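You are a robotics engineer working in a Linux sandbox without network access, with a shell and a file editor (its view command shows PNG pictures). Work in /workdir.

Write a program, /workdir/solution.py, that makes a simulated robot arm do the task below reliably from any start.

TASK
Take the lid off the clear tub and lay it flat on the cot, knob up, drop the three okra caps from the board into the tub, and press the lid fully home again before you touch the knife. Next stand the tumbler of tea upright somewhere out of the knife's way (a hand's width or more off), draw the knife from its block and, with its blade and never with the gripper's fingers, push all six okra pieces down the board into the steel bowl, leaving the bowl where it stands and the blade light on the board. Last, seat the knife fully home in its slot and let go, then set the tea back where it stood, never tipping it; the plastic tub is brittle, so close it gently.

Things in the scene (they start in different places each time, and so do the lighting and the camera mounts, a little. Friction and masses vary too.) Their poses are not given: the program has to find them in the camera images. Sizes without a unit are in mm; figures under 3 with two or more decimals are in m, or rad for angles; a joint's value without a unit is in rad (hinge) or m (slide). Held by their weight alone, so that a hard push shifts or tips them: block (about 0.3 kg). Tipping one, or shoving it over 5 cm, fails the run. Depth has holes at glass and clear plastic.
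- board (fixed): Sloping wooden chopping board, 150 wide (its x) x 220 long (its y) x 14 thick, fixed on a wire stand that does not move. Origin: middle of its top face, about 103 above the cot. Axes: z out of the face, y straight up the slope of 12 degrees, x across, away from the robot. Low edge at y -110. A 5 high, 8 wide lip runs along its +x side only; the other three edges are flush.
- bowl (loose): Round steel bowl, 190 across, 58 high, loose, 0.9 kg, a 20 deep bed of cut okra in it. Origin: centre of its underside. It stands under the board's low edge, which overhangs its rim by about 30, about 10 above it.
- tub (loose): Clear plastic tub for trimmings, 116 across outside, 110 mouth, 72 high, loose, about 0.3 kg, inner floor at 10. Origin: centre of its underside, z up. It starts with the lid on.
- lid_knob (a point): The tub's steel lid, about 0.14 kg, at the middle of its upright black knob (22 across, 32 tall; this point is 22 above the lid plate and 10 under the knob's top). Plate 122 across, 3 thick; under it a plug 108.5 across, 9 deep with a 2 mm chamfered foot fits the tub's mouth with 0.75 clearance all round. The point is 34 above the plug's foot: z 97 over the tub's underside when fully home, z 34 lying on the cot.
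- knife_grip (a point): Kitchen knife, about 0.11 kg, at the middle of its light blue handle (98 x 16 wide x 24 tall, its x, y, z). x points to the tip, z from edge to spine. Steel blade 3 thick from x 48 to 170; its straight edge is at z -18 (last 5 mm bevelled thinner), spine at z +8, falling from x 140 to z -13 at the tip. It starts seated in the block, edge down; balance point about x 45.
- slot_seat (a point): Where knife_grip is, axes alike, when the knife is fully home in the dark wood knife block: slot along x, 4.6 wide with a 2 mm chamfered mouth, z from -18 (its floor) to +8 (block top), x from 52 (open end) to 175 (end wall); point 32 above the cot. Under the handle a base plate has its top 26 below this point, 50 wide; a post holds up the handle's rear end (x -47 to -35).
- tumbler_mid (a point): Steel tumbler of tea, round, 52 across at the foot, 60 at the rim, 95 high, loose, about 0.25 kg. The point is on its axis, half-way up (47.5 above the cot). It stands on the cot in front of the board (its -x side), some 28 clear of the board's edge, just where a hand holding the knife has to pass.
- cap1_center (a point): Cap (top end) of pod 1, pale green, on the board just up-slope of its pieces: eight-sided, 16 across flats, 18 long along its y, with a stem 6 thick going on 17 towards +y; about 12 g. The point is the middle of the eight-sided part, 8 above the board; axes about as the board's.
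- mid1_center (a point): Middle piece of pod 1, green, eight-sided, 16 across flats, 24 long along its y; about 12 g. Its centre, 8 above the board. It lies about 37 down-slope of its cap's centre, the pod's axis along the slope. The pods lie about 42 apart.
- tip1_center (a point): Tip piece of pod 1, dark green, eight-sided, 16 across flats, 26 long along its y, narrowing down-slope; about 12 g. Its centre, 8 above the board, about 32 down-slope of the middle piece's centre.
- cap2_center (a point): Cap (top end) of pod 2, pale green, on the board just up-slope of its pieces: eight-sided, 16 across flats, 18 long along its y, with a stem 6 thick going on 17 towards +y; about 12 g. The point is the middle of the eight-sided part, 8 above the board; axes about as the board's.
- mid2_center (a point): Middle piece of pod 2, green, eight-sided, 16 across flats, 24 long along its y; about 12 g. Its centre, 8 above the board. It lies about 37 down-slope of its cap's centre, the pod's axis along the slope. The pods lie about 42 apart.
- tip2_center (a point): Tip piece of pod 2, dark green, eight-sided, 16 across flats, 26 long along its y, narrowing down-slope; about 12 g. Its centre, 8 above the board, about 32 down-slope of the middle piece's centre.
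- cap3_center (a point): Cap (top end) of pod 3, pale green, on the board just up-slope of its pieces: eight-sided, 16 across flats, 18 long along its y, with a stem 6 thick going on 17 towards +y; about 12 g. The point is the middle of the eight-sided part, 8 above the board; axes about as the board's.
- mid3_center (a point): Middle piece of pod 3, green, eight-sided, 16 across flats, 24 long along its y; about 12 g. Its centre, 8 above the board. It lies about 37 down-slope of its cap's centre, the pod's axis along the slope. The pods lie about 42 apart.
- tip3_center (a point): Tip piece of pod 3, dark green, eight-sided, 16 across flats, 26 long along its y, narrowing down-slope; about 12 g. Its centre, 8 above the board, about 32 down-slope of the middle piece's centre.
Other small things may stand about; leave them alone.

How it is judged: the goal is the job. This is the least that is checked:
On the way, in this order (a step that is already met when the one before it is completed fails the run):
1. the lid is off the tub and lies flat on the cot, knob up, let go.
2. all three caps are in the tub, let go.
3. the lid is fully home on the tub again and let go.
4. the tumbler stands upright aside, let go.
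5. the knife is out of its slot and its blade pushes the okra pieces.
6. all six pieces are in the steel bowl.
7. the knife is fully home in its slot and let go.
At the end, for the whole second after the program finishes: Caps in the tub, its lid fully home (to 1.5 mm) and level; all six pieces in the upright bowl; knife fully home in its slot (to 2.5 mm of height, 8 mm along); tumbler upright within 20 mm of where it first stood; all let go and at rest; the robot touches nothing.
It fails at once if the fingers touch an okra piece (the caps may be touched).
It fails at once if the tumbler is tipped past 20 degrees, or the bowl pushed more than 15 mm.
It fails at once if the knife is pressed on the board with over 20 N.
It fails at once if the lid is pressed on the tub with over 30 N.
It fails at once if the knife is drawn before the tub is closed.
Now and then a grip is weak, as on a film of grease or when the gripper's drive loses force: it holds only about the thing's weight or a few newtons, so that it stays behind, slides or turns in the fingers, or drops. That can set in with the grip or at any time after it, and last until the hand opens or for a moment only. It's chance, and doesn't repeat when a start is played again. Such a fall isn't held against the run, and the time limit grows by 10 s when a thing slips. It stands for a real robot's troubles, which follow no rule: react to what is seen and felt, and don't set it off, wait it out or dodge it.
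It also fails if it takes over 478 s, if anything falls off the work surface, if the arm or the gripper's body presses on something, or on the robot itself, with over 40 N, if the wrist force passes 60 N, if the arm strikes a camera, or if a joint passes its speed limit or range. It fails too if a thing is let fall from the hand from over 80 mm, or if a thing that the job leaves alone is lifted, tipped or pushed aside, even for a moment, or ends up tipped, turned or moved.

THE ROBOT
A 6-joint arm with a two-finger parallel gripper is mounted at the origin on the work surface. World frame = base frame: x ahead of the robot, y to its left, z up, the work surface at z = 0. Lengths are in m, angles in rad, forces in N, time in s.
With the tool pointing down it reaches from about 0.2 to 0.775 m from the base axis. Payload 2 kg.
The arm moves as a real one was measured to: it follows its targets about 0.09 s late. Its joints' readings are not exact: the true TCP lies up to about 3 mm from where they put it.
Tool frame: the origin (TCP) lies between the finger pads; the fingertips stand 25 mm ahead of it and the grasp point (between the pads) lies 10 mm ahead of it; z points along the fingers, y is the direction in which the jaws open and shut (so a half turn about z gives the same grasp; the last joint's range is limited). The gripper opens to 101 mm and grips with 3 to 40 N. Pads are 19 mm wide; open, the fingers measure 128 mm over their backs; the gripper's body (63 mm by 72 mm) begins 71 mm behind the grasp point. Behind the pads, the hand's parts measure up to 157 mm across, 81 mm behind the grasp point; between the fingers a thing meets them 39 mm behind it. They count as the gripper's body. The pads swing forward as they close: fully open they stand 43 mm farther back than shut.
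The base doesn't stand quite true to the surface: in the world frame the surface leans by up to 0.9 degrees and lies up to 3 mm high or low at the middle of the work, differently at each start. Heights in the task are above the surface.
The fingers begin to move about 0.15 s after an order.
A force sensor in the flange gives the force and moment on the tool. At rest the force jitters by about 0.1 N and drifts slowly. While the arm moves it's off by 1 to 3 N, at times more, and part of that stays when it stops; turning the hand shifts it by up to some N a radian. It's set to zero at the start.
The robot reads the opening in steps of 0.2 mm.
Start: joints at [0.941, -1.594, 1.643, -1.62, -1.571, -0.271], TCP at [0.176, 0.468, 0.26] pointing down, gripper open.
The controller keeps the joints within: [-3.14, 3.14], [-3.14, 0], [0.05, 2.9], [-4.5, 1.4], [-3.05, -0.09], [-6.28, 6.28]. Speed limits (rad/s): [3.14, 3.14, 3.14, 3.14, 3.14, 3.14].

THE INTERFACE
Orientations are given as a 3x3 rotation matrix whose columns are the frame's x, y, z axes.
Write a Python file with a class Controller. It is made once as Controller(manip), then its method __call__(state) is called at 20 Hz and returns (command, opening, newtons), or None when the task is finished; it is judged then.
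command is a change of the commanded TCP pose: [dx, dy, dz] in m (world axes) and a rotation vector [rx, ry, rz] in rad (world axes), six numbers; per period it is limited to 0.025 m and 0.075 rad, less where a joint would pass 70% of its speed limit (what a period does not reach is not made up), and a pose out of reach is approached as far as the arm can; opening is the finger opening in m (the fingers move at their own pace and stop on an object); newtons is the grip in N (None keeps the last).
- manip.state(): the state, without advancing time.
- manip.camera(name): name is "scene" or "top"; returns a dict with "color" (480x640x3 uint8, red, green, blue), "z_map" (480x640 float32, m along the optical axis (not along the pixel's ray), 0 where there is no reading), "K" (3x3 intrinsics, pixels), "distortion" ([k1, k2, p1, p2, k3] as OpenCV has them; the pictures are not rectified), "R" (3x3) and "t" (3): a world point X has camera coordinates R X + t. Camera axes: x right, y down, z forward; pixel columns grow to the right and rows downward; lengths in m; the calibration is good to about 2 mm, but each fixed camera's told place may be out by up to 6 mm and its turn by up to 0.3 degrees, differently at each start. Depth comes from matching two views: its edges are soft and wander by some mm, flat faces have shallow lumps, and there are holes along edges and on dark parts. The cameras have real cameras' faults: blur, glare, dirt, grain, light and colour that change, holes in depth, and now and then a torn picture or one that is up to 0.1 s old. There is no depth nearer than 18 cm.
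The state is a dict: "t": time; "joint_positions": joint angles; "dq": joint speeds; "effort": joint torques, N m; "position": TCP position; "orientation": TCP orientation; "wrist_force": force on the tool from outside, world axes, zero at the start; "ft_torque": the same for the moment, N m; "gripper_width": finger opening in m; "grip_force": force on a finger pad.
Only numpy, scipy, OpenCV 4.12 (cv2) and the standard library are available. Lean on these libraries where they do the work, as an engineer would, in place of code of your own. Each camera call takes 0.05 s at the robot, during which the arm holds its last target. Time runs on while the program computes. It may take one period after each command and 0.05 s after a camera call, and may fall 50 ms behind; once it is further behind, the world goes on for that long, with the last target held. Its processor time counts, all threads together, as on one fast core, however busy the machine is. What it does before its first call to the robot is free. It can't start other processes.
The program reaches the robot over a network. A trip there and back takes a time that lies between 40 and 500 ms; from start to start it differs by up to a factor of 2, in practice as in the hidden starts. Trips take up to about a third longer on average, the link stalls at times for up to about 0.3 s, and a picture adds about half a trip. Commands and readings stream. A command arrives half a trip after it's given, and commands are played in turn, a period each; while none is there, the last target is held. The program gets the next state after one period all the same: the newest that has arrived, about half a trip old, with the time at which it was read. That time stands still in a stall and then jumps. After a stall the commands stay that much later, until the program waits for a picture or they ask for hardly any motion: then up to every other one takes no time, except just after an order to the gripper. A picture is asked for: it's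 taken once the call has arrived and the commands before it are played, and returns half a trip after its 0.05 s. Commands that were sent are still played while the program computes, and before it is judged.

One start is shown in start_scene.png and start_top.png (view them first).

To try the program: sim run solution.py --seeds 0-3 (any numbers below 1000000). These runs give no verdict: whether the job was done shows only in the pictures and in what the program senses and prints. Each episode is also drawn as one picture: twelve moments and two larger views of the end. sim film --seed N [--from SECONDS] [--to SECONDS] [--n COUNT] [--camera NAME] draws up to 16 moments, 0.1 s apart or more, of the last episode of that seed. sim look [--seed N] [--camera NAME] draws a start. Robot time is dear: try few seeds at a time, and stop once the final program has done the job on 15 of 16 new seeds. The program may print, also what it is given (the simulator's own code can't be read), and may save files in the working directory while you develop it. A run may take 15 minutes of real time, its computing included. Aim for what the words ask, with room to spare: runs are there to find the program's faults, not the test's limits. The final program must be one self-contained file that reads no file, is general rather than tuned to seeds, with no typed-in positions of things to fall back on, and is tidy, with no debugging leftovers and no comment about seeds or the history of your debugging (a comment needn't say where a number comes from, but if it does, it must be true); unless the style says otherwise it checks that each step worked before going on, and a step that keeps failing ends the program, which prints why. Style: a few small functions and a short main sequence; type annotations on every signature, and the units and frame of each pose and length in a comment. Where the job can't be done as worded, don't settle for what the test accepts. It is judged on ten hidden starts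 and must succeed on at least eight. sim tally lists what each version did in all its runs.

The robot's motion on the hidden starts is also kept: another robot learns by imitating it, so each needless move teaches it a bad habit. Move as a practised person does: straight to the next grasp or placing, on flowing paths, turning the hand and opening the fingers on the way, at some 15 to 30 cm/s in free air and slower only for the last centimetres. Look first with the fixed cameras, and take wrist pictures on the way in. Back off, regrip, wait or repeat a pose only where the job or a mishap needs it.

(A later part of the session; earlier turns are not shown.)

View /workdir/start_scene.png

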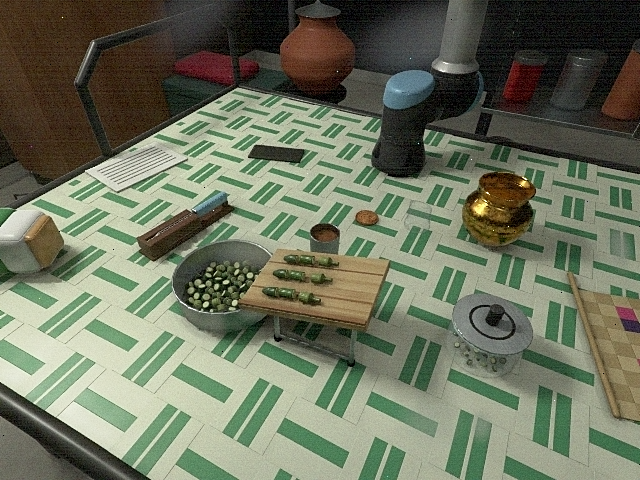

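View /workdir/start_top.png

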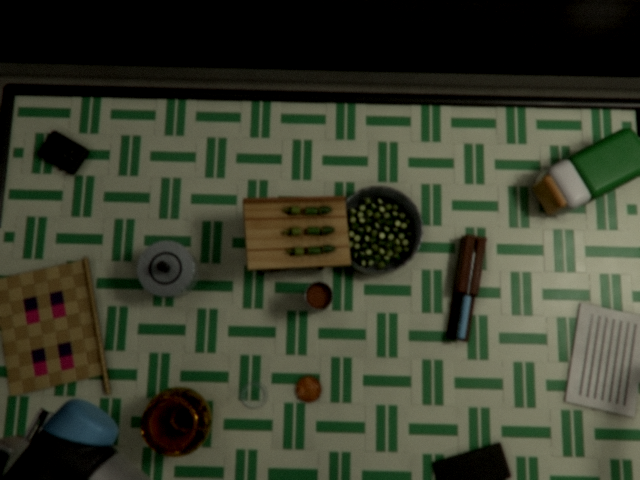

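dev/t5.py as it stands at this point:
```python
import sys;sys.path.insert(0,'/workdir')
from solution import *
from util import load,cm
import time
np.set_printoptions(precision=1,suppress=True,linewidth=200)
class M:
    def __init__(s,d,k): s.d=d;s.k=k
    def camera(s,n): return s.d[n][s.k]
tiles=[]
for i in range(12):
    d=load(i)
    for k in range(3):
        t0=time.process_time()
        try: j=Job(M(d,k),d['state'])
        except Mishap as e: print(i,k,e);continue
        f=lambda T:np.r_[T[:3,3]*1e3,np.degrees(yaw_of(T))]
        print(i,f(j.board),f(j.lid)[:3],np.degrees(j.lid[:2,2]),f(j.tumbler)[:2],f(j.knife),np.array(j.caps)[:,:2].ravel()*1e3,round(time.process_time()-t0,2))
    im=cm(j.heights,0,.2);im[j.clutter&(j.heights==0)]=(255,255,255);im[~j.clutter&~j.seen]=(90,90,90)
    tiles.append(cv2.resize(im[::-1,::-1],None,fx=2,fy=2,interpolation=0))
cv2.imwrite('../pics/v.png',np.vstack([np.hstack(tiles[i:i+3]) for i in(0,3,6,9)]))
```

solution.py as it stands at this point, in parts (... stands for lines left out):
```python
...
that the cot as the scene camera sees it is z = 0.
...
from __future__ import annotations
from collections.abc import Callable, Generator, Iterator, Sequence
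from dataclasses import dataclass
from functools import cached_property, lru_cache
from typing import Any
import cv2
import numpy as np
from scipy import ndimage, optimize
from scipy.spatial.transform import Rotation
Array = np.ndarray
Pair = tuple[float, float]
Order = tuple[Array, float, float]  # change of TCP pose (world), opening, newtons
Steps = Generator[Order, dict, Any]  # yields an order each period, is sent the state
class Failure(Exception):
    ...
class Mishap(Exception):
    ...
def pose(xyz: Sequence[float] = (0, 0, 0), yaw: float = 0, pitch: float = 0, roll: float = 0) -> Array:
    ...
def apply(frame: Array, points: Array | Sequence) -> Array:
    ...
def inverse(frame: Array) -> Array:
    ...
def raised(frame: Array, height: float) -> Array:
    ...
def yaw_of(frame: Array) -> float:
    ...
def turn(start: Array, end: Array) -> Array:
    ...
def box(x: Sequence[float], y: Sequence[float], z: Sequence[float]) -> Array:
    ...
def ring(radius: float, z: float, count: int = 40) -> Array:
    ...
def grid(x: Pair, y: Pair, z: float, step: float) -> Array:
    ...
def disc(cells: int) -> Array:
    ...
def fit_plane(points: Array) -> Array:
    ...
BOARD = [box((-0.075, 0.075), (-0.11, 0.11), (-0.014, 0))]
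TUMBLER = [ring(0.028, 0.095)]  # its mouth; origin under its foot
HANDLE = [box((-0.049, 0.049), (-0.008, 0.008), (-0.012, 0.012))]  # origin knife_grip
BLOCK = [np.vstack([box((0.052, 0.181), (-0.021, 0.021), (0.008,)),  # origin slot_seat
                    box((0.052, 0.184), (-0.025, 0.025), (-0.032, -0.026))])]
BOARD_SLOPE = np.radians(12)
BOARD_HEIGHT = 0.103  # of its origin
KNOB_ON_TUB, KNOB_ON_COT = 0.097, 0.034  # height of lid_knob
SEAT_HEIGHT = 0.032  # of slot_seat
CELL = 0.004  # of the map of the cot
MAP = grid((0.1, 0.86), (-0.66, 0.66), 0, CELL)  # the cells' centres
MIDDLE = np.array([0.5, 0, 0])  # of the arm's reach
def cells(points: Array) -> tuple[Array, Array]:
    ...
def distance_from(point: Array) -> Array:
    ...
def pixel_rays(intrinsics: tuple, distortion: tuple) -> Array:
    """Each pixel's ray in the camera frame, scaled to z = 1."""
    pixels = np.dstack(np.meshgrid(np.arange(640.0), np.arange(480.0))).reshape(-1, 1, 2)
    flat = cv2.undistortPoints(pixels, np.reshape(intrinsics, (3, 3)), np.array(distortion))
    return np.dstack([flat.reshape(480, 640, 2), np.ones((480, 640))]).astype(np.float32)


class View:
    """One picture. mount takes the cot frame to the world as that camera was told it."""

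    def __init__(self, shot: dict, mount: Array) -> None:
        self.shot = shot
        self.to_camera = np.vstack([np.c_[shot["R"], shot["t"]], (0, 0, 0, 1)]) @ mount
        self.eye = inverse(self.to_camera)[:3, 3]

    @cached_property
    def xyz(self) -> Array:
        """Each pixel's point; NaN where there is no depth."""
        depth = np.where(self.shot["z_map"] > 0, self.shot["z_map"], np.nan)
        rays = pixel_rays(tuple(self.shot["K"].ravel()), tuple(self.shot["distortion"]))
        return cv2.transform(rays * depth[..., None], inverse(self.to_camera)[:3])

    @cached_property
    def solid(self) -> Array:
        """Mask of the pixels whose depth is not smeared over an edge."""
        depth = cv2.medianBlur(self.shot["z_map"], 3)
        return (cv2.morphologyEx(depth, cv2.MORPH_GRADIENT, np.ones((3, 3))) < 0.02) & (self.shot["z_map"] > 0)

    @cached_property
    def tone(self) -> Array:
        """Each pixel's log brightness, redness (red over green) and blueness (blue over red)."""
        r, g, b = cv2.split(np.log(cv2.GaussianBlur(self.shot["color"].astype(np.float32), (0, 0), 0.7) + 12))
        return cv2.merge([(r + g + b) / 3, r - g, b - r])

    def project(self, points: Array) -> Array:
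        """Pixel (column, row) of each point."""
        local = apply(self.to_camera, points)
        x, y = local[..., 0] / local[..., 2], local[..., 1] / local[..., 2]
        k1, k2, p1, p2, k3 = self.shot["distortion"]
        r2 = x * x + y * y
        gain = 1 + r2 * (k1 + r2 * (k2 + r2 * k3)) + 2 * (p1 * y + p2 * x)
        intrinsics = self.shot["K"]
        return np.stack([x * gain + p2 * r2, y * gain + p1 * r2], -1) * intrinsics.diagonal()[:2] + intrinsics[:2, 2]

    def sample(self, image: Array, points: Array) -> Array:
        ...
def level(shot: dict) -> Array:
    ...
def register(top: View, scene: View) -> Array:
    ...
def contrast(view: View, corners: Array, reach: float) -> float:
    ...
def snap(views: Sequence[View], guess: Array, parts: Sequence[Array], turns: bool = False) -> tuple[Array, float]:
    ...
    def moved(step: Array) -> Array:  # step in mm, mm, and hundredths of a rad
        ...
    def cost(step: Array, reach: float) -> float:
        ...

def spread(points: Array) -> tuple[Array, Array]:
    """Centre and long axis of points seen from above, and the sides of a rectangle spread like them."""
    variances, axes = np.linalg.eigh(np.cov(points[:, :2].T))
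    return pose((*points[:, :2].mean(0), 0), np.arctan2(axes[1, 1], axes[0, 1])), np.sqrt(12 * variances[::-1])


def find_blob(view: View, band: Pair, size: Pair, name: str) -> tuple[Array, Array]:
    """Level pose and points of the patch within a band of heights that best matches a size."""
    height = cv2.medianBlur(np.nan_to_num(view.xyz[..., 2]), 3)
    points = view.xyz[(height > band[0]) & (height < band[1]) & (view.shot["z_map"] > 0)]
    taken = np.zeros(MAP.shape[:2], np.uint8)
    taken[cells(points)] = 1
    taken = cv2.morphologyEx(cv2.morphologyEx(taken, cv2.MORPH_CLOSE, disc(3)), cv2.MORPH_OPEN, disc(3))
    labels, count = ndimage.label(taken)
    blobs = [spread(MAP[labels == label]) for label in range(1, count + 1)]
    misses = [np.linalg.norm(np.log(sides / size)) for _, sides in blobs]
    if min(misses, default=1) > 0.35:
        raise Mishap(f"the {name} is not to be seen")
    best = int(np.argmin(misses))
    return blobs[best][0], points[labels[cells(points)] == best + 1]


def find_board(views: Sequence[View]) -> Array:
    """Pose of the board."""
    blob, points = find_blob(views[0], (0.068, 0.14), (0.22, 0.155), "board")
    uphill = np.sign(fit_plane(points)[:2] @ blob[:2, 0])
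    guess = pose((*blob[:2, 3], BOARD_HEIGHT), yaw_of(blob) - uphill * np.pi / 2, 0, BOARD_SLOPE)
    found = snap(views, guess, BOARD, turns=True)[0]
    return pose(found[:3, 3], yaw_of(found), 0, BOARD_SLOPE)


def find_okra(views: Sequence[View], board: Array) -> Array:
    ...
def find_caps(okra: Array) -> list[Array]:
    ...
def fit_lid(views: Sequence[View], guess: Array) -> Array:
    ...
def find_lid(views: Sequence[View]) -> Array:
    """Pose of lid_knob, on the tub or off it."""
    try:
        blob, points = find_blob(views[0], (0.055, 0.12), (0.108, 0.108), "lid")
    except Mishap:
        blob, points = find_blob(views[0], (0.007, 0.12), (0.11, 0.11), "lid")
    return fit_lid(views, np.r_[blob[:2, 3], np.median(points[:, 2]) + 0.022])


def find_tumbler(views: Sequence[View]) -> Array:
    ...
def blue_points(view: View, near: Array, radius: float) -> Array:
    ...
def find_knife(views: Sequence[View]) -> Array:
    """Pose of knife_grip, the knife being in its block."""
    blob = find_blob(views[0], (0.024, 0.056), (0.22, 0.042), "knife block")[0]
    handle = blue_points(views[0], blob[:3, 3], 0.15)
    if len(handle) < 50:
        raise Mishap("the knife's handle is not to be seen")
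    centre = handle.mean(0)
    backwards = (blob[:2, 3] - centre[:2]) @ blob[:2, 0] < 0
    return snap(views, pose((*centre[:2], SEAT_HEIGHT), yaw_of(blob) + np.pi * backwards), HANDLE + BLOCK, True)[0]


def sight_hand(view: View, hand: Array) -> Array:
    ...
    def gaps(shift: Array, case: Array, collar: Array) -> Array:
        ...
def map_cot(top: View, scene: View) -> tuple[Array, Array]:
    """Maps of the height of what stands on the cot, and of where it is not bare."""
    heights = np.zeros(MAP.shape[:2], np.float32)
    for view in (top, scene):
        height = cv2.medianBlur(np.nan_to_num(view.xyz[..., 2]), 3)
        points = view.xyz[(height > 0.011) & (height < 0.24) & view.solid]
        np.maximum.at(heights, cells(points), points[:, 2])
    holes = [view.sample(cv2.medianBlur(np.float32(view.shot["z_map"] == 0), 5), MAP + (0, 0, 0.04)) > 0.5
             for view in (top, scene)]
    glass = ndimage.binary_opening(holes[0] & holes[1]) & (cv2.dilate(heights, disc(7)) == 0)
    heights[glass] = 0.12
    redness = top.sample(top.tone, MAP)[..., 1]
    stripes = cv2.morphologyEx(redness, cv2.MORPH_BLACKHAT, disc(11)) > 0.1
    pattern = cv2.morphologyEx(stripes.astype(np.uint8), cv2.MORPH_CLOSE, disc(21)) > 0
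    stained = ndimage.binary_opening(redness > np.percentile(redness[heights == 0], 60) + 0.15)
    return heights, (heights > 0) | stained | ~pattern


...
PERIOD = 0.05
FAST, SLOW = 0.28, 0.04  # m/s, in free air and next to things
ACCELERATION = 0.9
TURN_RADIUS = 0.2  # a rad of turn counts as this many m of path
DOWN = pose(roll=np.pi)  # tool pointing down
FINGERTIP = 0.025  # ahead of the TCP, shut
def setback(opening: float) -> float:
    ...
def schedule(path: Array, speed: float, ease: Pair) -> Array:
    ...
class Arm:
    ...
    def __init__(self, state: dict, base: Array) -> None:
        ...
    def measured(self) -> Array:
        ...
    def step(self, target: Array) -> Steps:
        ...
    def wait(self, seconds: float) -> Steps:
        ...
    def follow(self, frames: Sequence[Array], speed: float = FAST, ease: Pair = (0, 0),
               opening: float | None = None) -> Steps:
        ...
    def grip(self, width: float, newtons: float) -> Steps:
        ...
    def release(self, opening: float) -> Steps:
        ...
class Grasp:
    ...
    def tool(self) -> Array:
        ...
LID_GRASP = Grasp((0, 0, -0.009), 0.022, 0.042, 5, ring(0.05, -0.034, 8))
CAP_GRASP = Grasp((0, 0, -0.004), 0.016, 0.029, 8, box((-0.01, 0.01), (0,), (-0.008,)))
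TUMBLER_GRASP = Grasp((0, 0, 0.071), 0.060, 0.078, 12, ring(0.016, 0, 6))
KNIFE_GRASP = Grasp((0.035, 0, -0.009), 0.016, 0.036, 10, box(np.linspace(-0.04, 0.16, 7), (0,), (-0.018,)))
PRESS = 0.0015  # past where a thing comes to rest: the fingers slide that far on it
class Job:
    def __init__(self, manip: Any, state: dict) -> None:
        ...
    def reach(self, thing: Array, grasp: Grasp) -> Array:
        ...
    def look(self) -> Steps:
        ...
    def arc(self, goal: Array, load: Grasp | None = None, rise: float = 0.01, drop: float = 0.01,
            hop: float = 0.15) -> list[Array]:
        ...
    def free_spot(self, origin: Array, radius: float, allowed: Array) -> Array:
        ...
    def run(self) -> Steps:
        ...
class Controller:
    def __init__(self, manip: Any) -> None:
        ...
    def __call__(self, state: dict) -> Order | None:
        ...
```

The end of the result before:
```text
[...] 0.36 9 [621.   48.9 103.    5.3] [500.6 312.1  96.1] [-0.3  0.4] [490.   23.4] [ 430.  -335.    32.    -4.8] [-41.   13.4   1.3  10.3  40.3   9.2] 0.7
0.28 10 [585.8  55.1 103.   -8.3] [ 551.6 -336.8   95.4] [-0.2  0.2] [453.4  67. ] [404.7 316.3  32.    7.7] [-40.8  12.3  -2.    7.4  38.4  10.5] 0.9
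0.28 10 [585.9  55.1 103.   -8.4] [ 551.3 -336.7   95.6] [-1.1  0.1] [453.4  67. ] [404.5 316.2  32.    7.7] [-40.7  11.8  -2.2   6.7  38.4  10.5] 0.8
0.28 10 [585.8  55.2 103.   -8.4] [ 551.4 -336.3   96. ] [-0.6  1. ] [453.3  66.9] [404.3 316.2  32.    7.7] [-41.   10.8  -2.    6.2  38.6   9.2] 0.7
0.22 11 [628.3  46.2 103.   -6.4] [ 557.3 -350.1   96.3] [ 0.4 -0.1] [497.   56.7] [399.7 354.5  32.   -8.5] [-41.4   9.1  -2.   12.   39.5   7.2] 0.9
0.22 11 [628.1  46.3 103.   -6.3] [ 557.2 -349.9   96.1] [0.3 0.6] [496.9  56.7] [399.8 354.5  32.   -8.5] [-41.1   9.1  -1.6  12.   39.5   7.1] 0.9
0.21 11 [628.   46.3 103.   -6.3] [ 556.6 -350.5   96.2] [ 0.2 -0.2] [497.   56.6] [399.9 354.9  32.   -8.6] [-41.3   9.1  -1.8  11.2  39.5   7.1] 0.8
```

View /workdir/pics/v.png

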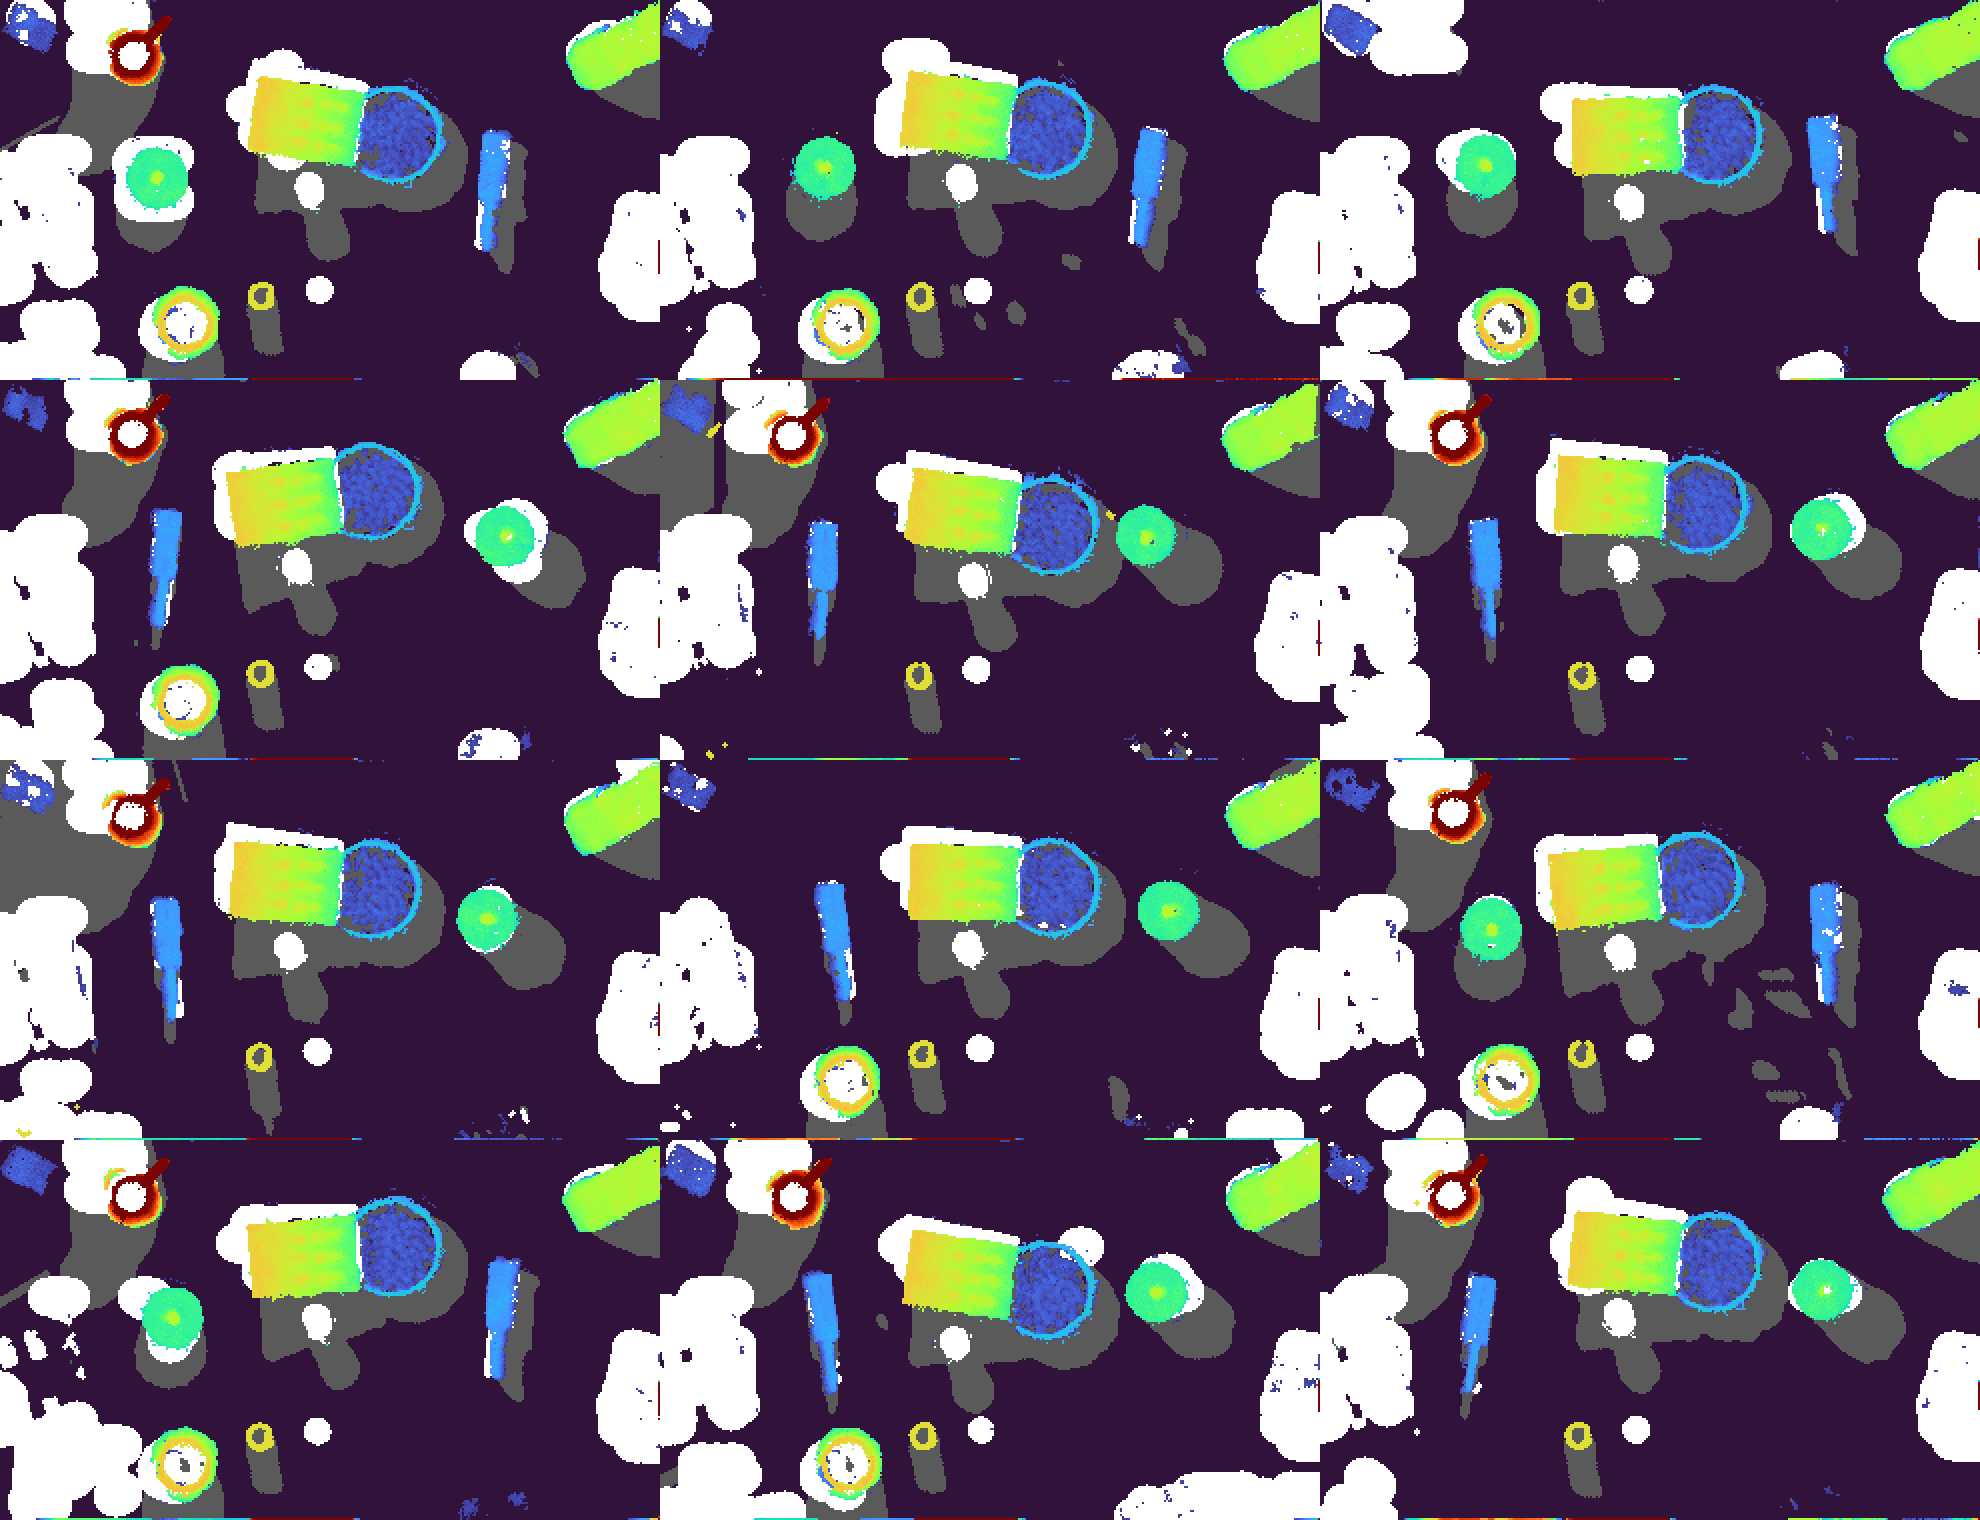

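```bash
cd /workdir; python3 - <<'E'
import re
s=open('solution.py').read()
s=s.replace('''def find_blob(view: View, band''','''def find_blob(views: Sequence[View], band''')
s=s.replace('''    height = cv2.medianBlur(np.nan_to_num(view.xyz[..., 2]), 3)
    points = view.xyz[(height > band[0]) & (height < band[1]) & (view.shot["z_map"] > 0)]
''','''    points = np.vstack([view.between(*band) for view in views])
''')
s=s.replace('''        height = cv2.medianBlur(np.nan_to_num(view.xyz[..., 2]), 3)
        points = view.xyz[(height > 0.011) & (height < 0.24) & view.solid]
''','''        points = view.between(0.011, 0.24)
''')
s=s.replace('''    def project(self''','''    @cached_property
    def height(self) -> Array:
        """Each pixel's height with the grain taken out; 0 where there is no depth."""
        return cv2.medianBlur(np.nan_to_num(self.xyz[..., 2]), 3)

    def between(self, low: float, high: float) -> Array:
        """The points within a band of heights."""
        return self.xyz[self.solid & (self.height > low) & (self.height < high)]

    def project(self''')
s=s.replace('find_blob(views[0]','find_blob(views')
s=s.replace('handle = blue_points(views[0], blob[:3, 3], 0.15)','handle = np.vstack([blue_points(view, blob[:3, 3], 0.15) for view in views])')
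s=s.replace("    best = int(np.argmin(misses))\n","    best = int(np.argmin(misses))\n    print(name,blobs[best][1]*1e3,np.round(sorted(misses)[:2],2).tolist(),end=' ') #DBG\n")
open('solution.py','w').write(s)
E
cd dev; python3 t5.py | cut -c1-290; sed -i '/#DBG/d' ../solution.py
```

```text
board [214.7 153. ] [0.03, 0.43] lid [108.9 104.2] [0.04, 0.37] tumbler [61.9 50.2] [0.15, 0.96] knife block [212.7  47. ] [0.12, 0.72] 0 [612.1  44.5 103.   -8.9] [500.5 342.5  96.1] [ 1.  -0.1] [476.5  37.5] [ 407.5 -317.3   32.    -4.8] [-39.6   9.1  -1.5   5.6  40.2   8.5] 1.02
board [214.9 153. ] [0.03, 0.44] lid [110.3 105.5] [0.03, 0.38] tumbler [61.8 50.6] [0.15, 0.98] knife block [214.1  48.5] [0.15, 0.63] 0 [611.8  44.2 103.   -8.8] [500.7 342.8  96.4] [0.9 0.1] [476.5  37.5] [ 407.5 -317.4   32.    -4.9] [-39.4  10.   -1.3   5.7  40.4   8.4] 0.7
board [215.7 152.3] [0.03, 0.42] lid [108.9 105.7] [0.02, 0.38] tumbler [65.3 48.2] [0.22, 0.97] knife block [216.7  45.2] [0.07, 0.86] 0 [612.   44.4 103.   -8.9] [500.6 342.8  96.1] [ 0.8 -0. ] [476.5  37.5] [ 407.3 -317.5   32.    -4.8] [-39.5   9.9  -1.5   6.   39.9   9.3] 0.61
board [215.1 152.8] [0.03, 0.45] lid [106.9 104.9] [0.03, 0.35] tumbler [61.4 49.5] [0.15, 0.95] knife block [217.1  46.2] [0.1, 0.86] 1 [624.3  60.  103.   -7.7] [521.5 327.6  96.7] [0.1 0.1] [489.   52.5] [ 413.5 -305.3   32.    -7.3] [-39.6   9.2   0.7  13.1  44.    9.5] 0.58
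board [214.4 153.4] [0.03, 0.44] lid [108.5 106.6] [0.01, 0.34] tumbler [63.3 50.7] [0.17, 0.97] knife block [209.6  45.9] [0.1, 0.77] 1 [624.3  60.1 103.   -7.6] [520.8 327.3  96.5] [-0.5  0. ] [488.7  52.4] [ 413.5 -305.4   32.    -7.3] [-39.6   9.1   0.7  13.1  44.    9.4] 0.59
board [214.2 154.4] [0.03, 0.44] lid [107.8 105.5] [0.02, 0.36] tumbler [60.6 51.5] [0.13, 0.96] knife block [211.   47.1] [0.12, 1.11] 1 [624.2  60.1 103.   -7.7] [521.2 327.7  96.6] [-0.6  0.6] [488.8  52.5] [ 413.3 -305.3   32.    -7.3] [-39.5   9.2   0.7  13.1  44.1   9.4] 0.57
board [213.7 151.8] [0.04, 0.4] lid [109.5 105.3] [0.03, 0.37] tumbler [61. 50.] [0.14, 0.69] knife block [203.7  48.1] [0.16, 0.74] 2 [583.3  44.  103.    1.5] [525.2 327.   96.6] [ 0.6 -0.5] [450.5  37.1] [ 439.3 -358.5   32.     4.5] [-38.8   6.4  -0.9   9.4  44.    8.5] 0.57
board [215.1 151.5] [0.03, 0.44] lid [107.1 105.8] [0.02, 0.38] tumbler [70.6 46. ] [0.31, 0.96] knife block [208.4  44.3] [0.08, 0.86] 2 [583.4  43.9 103.    1.5] [525.1 327.   96.5] [-0.3 -0.2] [450.5  37.2] [ 439.2 -358.5   32.     4.5] [-38.9   6.5  -0.8  10.4  43.8   9.1] 0.47
board [216. 152.] [0.03, 0.41] lid [109.6 103.4] [0.05, 0.38] tumbler [64.2 48.3] [0.21, 0.96] knife block [199.5  47.9] [0.16, 0.77] 2 [583.3  44.  103.    1.5] [525.2 327.2  96.6] [ 0.2 -0.4] [450.5  37.3] [ 439.4 -358.3   32.     4.4] [-38.8   6.3  -0.6  10.3  44.1   8.4] 0.46
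board [214.1 152.5] [0.03, 0.43] lid [104.2 103.6] [0.06, 0.37] tumbler [61.1 48.7] [0.16, 0.93] knife block [213.3  46.5] [0.11, 0.85] 3 [610.1  87.2 103.    8. ] [ 543.7 -352.4   96.6] [0.5 0.4] [480.4  62.3] [413.6 337.2  32.   -6.9] [-43.7   8.   -3.   11.2  44.    7.3] 0.49
board [205.1 194.5] [0.24, 0.43] 3 1 1 pods are to be seen, not 3
board [214.2 154.2] [0.03, 0.42] lid [105.4 103.3] [0.05, 0.36] tumbler [60.  50.9] [0.12, 0.93] knife block [221.4  43.3] [0.03, 0.53] 3 [610.5  87.1 103.    8. ] [ 543.8 -352.6   96.6] [0.4 0.1] [480.7  62.2] [413.5 337.1  32.   -6.8] [-44.2   8.2  -3.4  11.1  43.6   7.3] 0.55
board [216.8 149.9] [0.04, 0.43] lid [104.9 102.3] [0.06, 0.63] tumbler [60.  48.2] [0.15, 0.92] knife block [205.2  45.8] [0.11, 0.51] 4 [591.5  50.6 103.   -7.4] [ 544.5 -316.1   95.6] [ 1.  -1.1] [454.  31.] [387.4 334.5  32.   -2.5] [-39.1   9.2   3.2  12.3  42.3  11.5] 0.45
board [215.2 151.7] [0.03, 0.46] lid [104.9 101.6] [0.07, 0.62] tumbler [61.4 49.6] [0.15, 0.91] knife block [204.7  47.4] [0.14, 0.45] 4 [591.6  51.2 103.   -7.4] [ 545.1 -315.5   95.6] [ 1.7 -0.1] [453.5  30.9] [387.  334.1  32.   -2.3] [-39.    8.3   3.1  11.5  42.1  10.6] 0.45
board [215.2 151.2] [0.03, 0.47] lid [104.3 103.2] [0.06, 0.63] tumbler [59.7 49.3] [0.14, 0.92] knife block [208.   47.7] [0.14, 0.47] 4 [591.4  50.6 103.   -7.2] [ 545.1 -315.5   95.8] [ 1.5 -0.5] [453.8  31. ] [387.6 334.5  32.   -2.5] [-39.2   9.1   4.   13.3  42.3  11.5] 0.46
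board [214.6 153.7] [0.03, 0.44] lid [107.3 104.7] [0.03, 0.58] tumbler [60.4 50.2] [0.13, 0.95] knife block [213.2  44.8] [0.07, 1.27] 5 [622.5  76.2 103.   -3.6] [ 556.8 -346.9   96.2] [-0.9  0.2] [487.3  49.4] [393.7 316.2  32.    4.2] [-40.   14.   -2.9  10.9  40.6  12.3] 0.54
board [215.8 152.2] [0.03, 0.44] lid [106.2 105.2] [0.03, 0.59] tumbler [60.6 49.6] [0.14, 0.94] knife block [207.3  47.6] [0.14, 0.77] 5 [622.3  76.1 103.   -3.5] [ 557.  -347.    96.5] [-0.8 -0.1] [487.2  49.3] [393.4 316.2  32.    4.2] [-39.9  13.1  -3.   11.1  41.1  12.2] 0.51
board [214.6 151.8] [0.03, 0.44] lid [107.5 104. ] [0.04, 0.59] tumbler [62.4 50. ] [0.16, 0.95] knife block [212.6  45.5] [0.09, 1.03] 5 [622.4  75.8 103.   -3.4] [ 556.9 -347.4   95.8] [-0.7 -0.6] [487.5  49.2] [393.6 316.3  32.    4.2] [-39.9  13.2  -3.4  11.   40.8  11.5] 0.47
board [214.  152.8] [0.03, 0.46] lid [106.  104.1] [0.04, 0.63] tumbler [60. 50.] [0.13, 0.94] knife block [216.   46.2] [0.1, 0.78] 6 [608.1  84.5 103.   -5.3] [ 538.3 -318.3   95.6] [-0.6 -0.2] [471.2  75.4] [392.7 317.1  32.    2.6] [-37.8  12.8  -0.2   8.9  41.5  11. ] 0.49
board [217.1 151.9] [0.02, 0.45] lid [106.  103.6] [0.05, 0.63] tumbler [59.2 50.9] [0.11, 0.94] knife block [219.5  44.8] [0.06, 0.64] 6 [608.2  84.5 103.   -5.3] [ 538.5 -318.4   96. ] [-0.2 -0.6] [471.2  75.3] [392.6 317.   32.    2.7] [-37.8  12.8  -0.3   8.9  41.5  11.1] 0.48
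board [216.2 153.2] [0.02, 0.44] lid [105.9 103.9] [0.04, 0.64] tumbler [57.  50.3] [0.09, 0.94] knife block [218.5  44.6] [0.06, 1.18] 6 [608.2  84.4 103.   -5.2] [ 538.5 -318.4   95.3] [-0.7 -0.6] [471.2  75.3] [392.4 317.   32.    2.6] [-37.8  12.1  -0.3   9.1  41.5  11. ] 0.51
board [216.1 154.1] [0.02, 0.41] lid [107.7 105.2] [0.03, 0.37] tumbler [59.4 50.9] [0.11, 0.96] knife block [215.9  46.7] [0.11, 1.0] 7 [609.6  48.6 103.   -1.8] [ 555.2 -359.    96.7] [0.2 1.1] [475.5  40.3] [426.1 291.9  32.    8.3] [-41.4   6.5  -2.8   8.3  40.6  13. ] 0.47
board [214.5 153.5] [0.03, 0.42] lid [108.  104.3] [0.04, 0.36] tumbler [65.4 51.1] [0.2, 0.95] knife block [214.9  45.9] [0.09, 0.92] 7 [609.7  48.3 103.   -1.8] [ 555.7 -359.9   96.1] [ 1.3 -0.5] [475.8  40.4] [426.  291.6  32.    8.4] [-41.5   7.2  -2.6   9.4  40.2  13.3] 0.6
board [216.  150.9] [0.03, 0.42] lid [107.5 103.3] [0.04, 0.36] tumbler [59. 49.] [0.13, 0.95] knife block [213.9  45. ] [0.07, 1.22] 7 [609.6  48.4 103.   -1.8] [ 555.6 -359.9   96.4] [ 1. -0.] [475.6  40.3] [426.  291.7  32.    8.3] [-40.8   6.6  -2.6   9.9  40.6  13. ] 0.46
board [214.6 152.7] [0.03, 0.44] lid [107.4 105.3] [0.03, 0.4] tumbler [61.1 49.1] [0.16, 0.95] knife block [219.3  47.9] [0.13, 0.53] 8 [601.9  86.2 103.    5.4] [518.5 315.   96.9] [ 0.6 -0.2] [469.6  54. ] [ 423.1 -357.4   32.     2.7] [-43.9   8.1  -2.9   4.9  39.9   7.3] 0.47
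board [215.5 151.7] [0.03, 0.43] lid [106.8 105.9] [0.02, 0.38] tumbler [61.2 47.3] [0.18, 0.96] knife block [213.1  48.4] [0.14, 0.89] 8 [602.2  86.5 103.    5.3] [518.1 314.6  96.5] [-0.  -0.6] [469.5  54. ] [ 423.  -357.4   32.     2.9] [-44.    7.9  -3.1   4.9  39.5   7. ] 0.46
board [216.2 152.4] [0.02, 0.43] lid [108.9 106. ] [0.02, 0.38] tumbler [61.1 49.7] [0.15, 0.97] knife block [216.1  46.7] [0.11, 0.32] 8 [602.   86.3 103.    5.3] [518.4 314.9  96.5] [ 0.3 -0.1] [469.5  54.1] [ 422.5 -357.1   32.     2.8] [-43.6   8.2  -2.8   5.1  39.9   7.4] 0.44
board [216.8 152.7] [0.02, 0.43] lid [109.3 104.7] [0.03, 0.37] tumbler [60.7 49.5] [0.15, 0.97] knife block [214.7  47.1] [0.12, 0.92] 9 [621.2  48.8 103.    5.3] [500.9 312.1  96.4] [-0.5  0.2] [490.3  23.5] [ 430.  -334.9   32.    -4.7] [-40.8  13.4   1.1  10.3  40.1   8.4] 0.47
board [215.6 153.9] [0.02, 0.43] lid [109.7 105.4] [0.03, 0.35] tumbler [61.4 48.8] [0.16, 0.97] knife block [214.9  46.2] [0.1, 0.55] 9 [621.1  48.9 103.    5.3] [500.9 312.   96.4] [-0.3  0.3] [490.1  23.6] [ 430.  -334.8   32.    -4.8] [-40.8  14.8   1.4  10.4  40.    8.4] 0.69
board [216.2 152.6] [0.02, 0.43] lid [108.3 105.8] [0.02, 0.38] tumbler [62.1 48. ] [0.18, 0.97] knife block [213.8  48. ] [0.14, 1.11] 9 [621.   48.8 103.    5.4] [500.8 312.   96.1] [-0.3  0.5] [489.9  23.6] [ 430.  -335.2   32.    -4.7] [-40.9  14.2   1.3  10.4  40.3   9.2] 0.79
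board [216.2 153.6] [0.02, 0.43] lid [107.4 105. ] [0.03, 0.39] tumbler [64.5 48.3] [0.21, 0.96] knife block [215.6  43.5] [0.04, 1.22] 10 [585.7  55.2 103.   -8.2] [ 551.7 -336.6   95.4] [-0.2  0.2] [453.2  66.9] [404.7 316.3  32.    7.7] [-40.9  11.6  -2.    7.4  38.4  10.5] 0.81
board [213.8 153.6] [0.03, 0.44] lid [108.7 104.2] [0.04, 0.38] tumbler [55.5 49.2] [0.1, 0.96] knife block [216.1  44.6] [0.06, 1.05] 10 [585.7  55.2 103.   -8.3] [ 551.1 -336.7   95.6] [-1.1  0.2] [453.3  66.9] [404.6 316.2  32.    7.6] [-40.6  11.7  -2.    6.7  38.5   9.9] 0.65
board [215.6 151.3] [0.03, 0.43] lid [107.9 104.2] [0.04, 0.38] tumbler [59.5 48.3] [0.15, 0.95] knife block [215.5  44.7] [0.06, 0.66] 10 [585.9  55.3 103.   -8.3] [ 551.6 -335.9   96.1] [-0.6  1.1] [453.2  66.9] [404.7 316.3  32.    7.6] [-41.   10.8  -2.    6.2  38.4   9.3] 0.72
board [216.7 153.1] [0.02, 0.45] lid [106.1 104. ] [0.04, 0.62] tumbler [63.7 50.7] [0.18, 0.94] knife block [212.8  43. ] [0.04, 0.77] 11 [628.2  46.2 103.   -6.4] [ 557.3 -349.9   96.3] [ 0.4 -0.1] [497.   56.5] [399.8 354.5  32.   -8.4] [-41.3   9.   -1.8  12.   39.5   7.2] 0.51
board [214.1 152.6] [0.03, 0.45] lid [105.6 102.6] [0.06, 0.61] tumbler [60.7 48.8] [0.15, 0.92] knife block [207.4  44.8] [0.09, 0.65] 11 [628.2  46.3 103.   -6.3] [ 557.2 -349.8   96.2] [0.3 0.6] [496.9  56.6] [399.9 354.6  32.   -8.5] [-41.2   9.   -1.9  11.3  39.5   7.1] 0.44
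board [215.3 151. ] [0.03, 0.45] lid [105.7 104. ] [0.04, 0.61] tumbler [61.  50.3] [0.14, 0.94] knife block [205.6  44.3] [0.09, 0.74] 11 [627.9  46.3 103.   -6.3] [ 557.1 -350.4   96.2] [ 0.2 -0.1] [497.   56.7] [400.  354.7  32.   -8.6] [-41.2   9.   -1.7  11.2  39.6   7.1] 0.44
```

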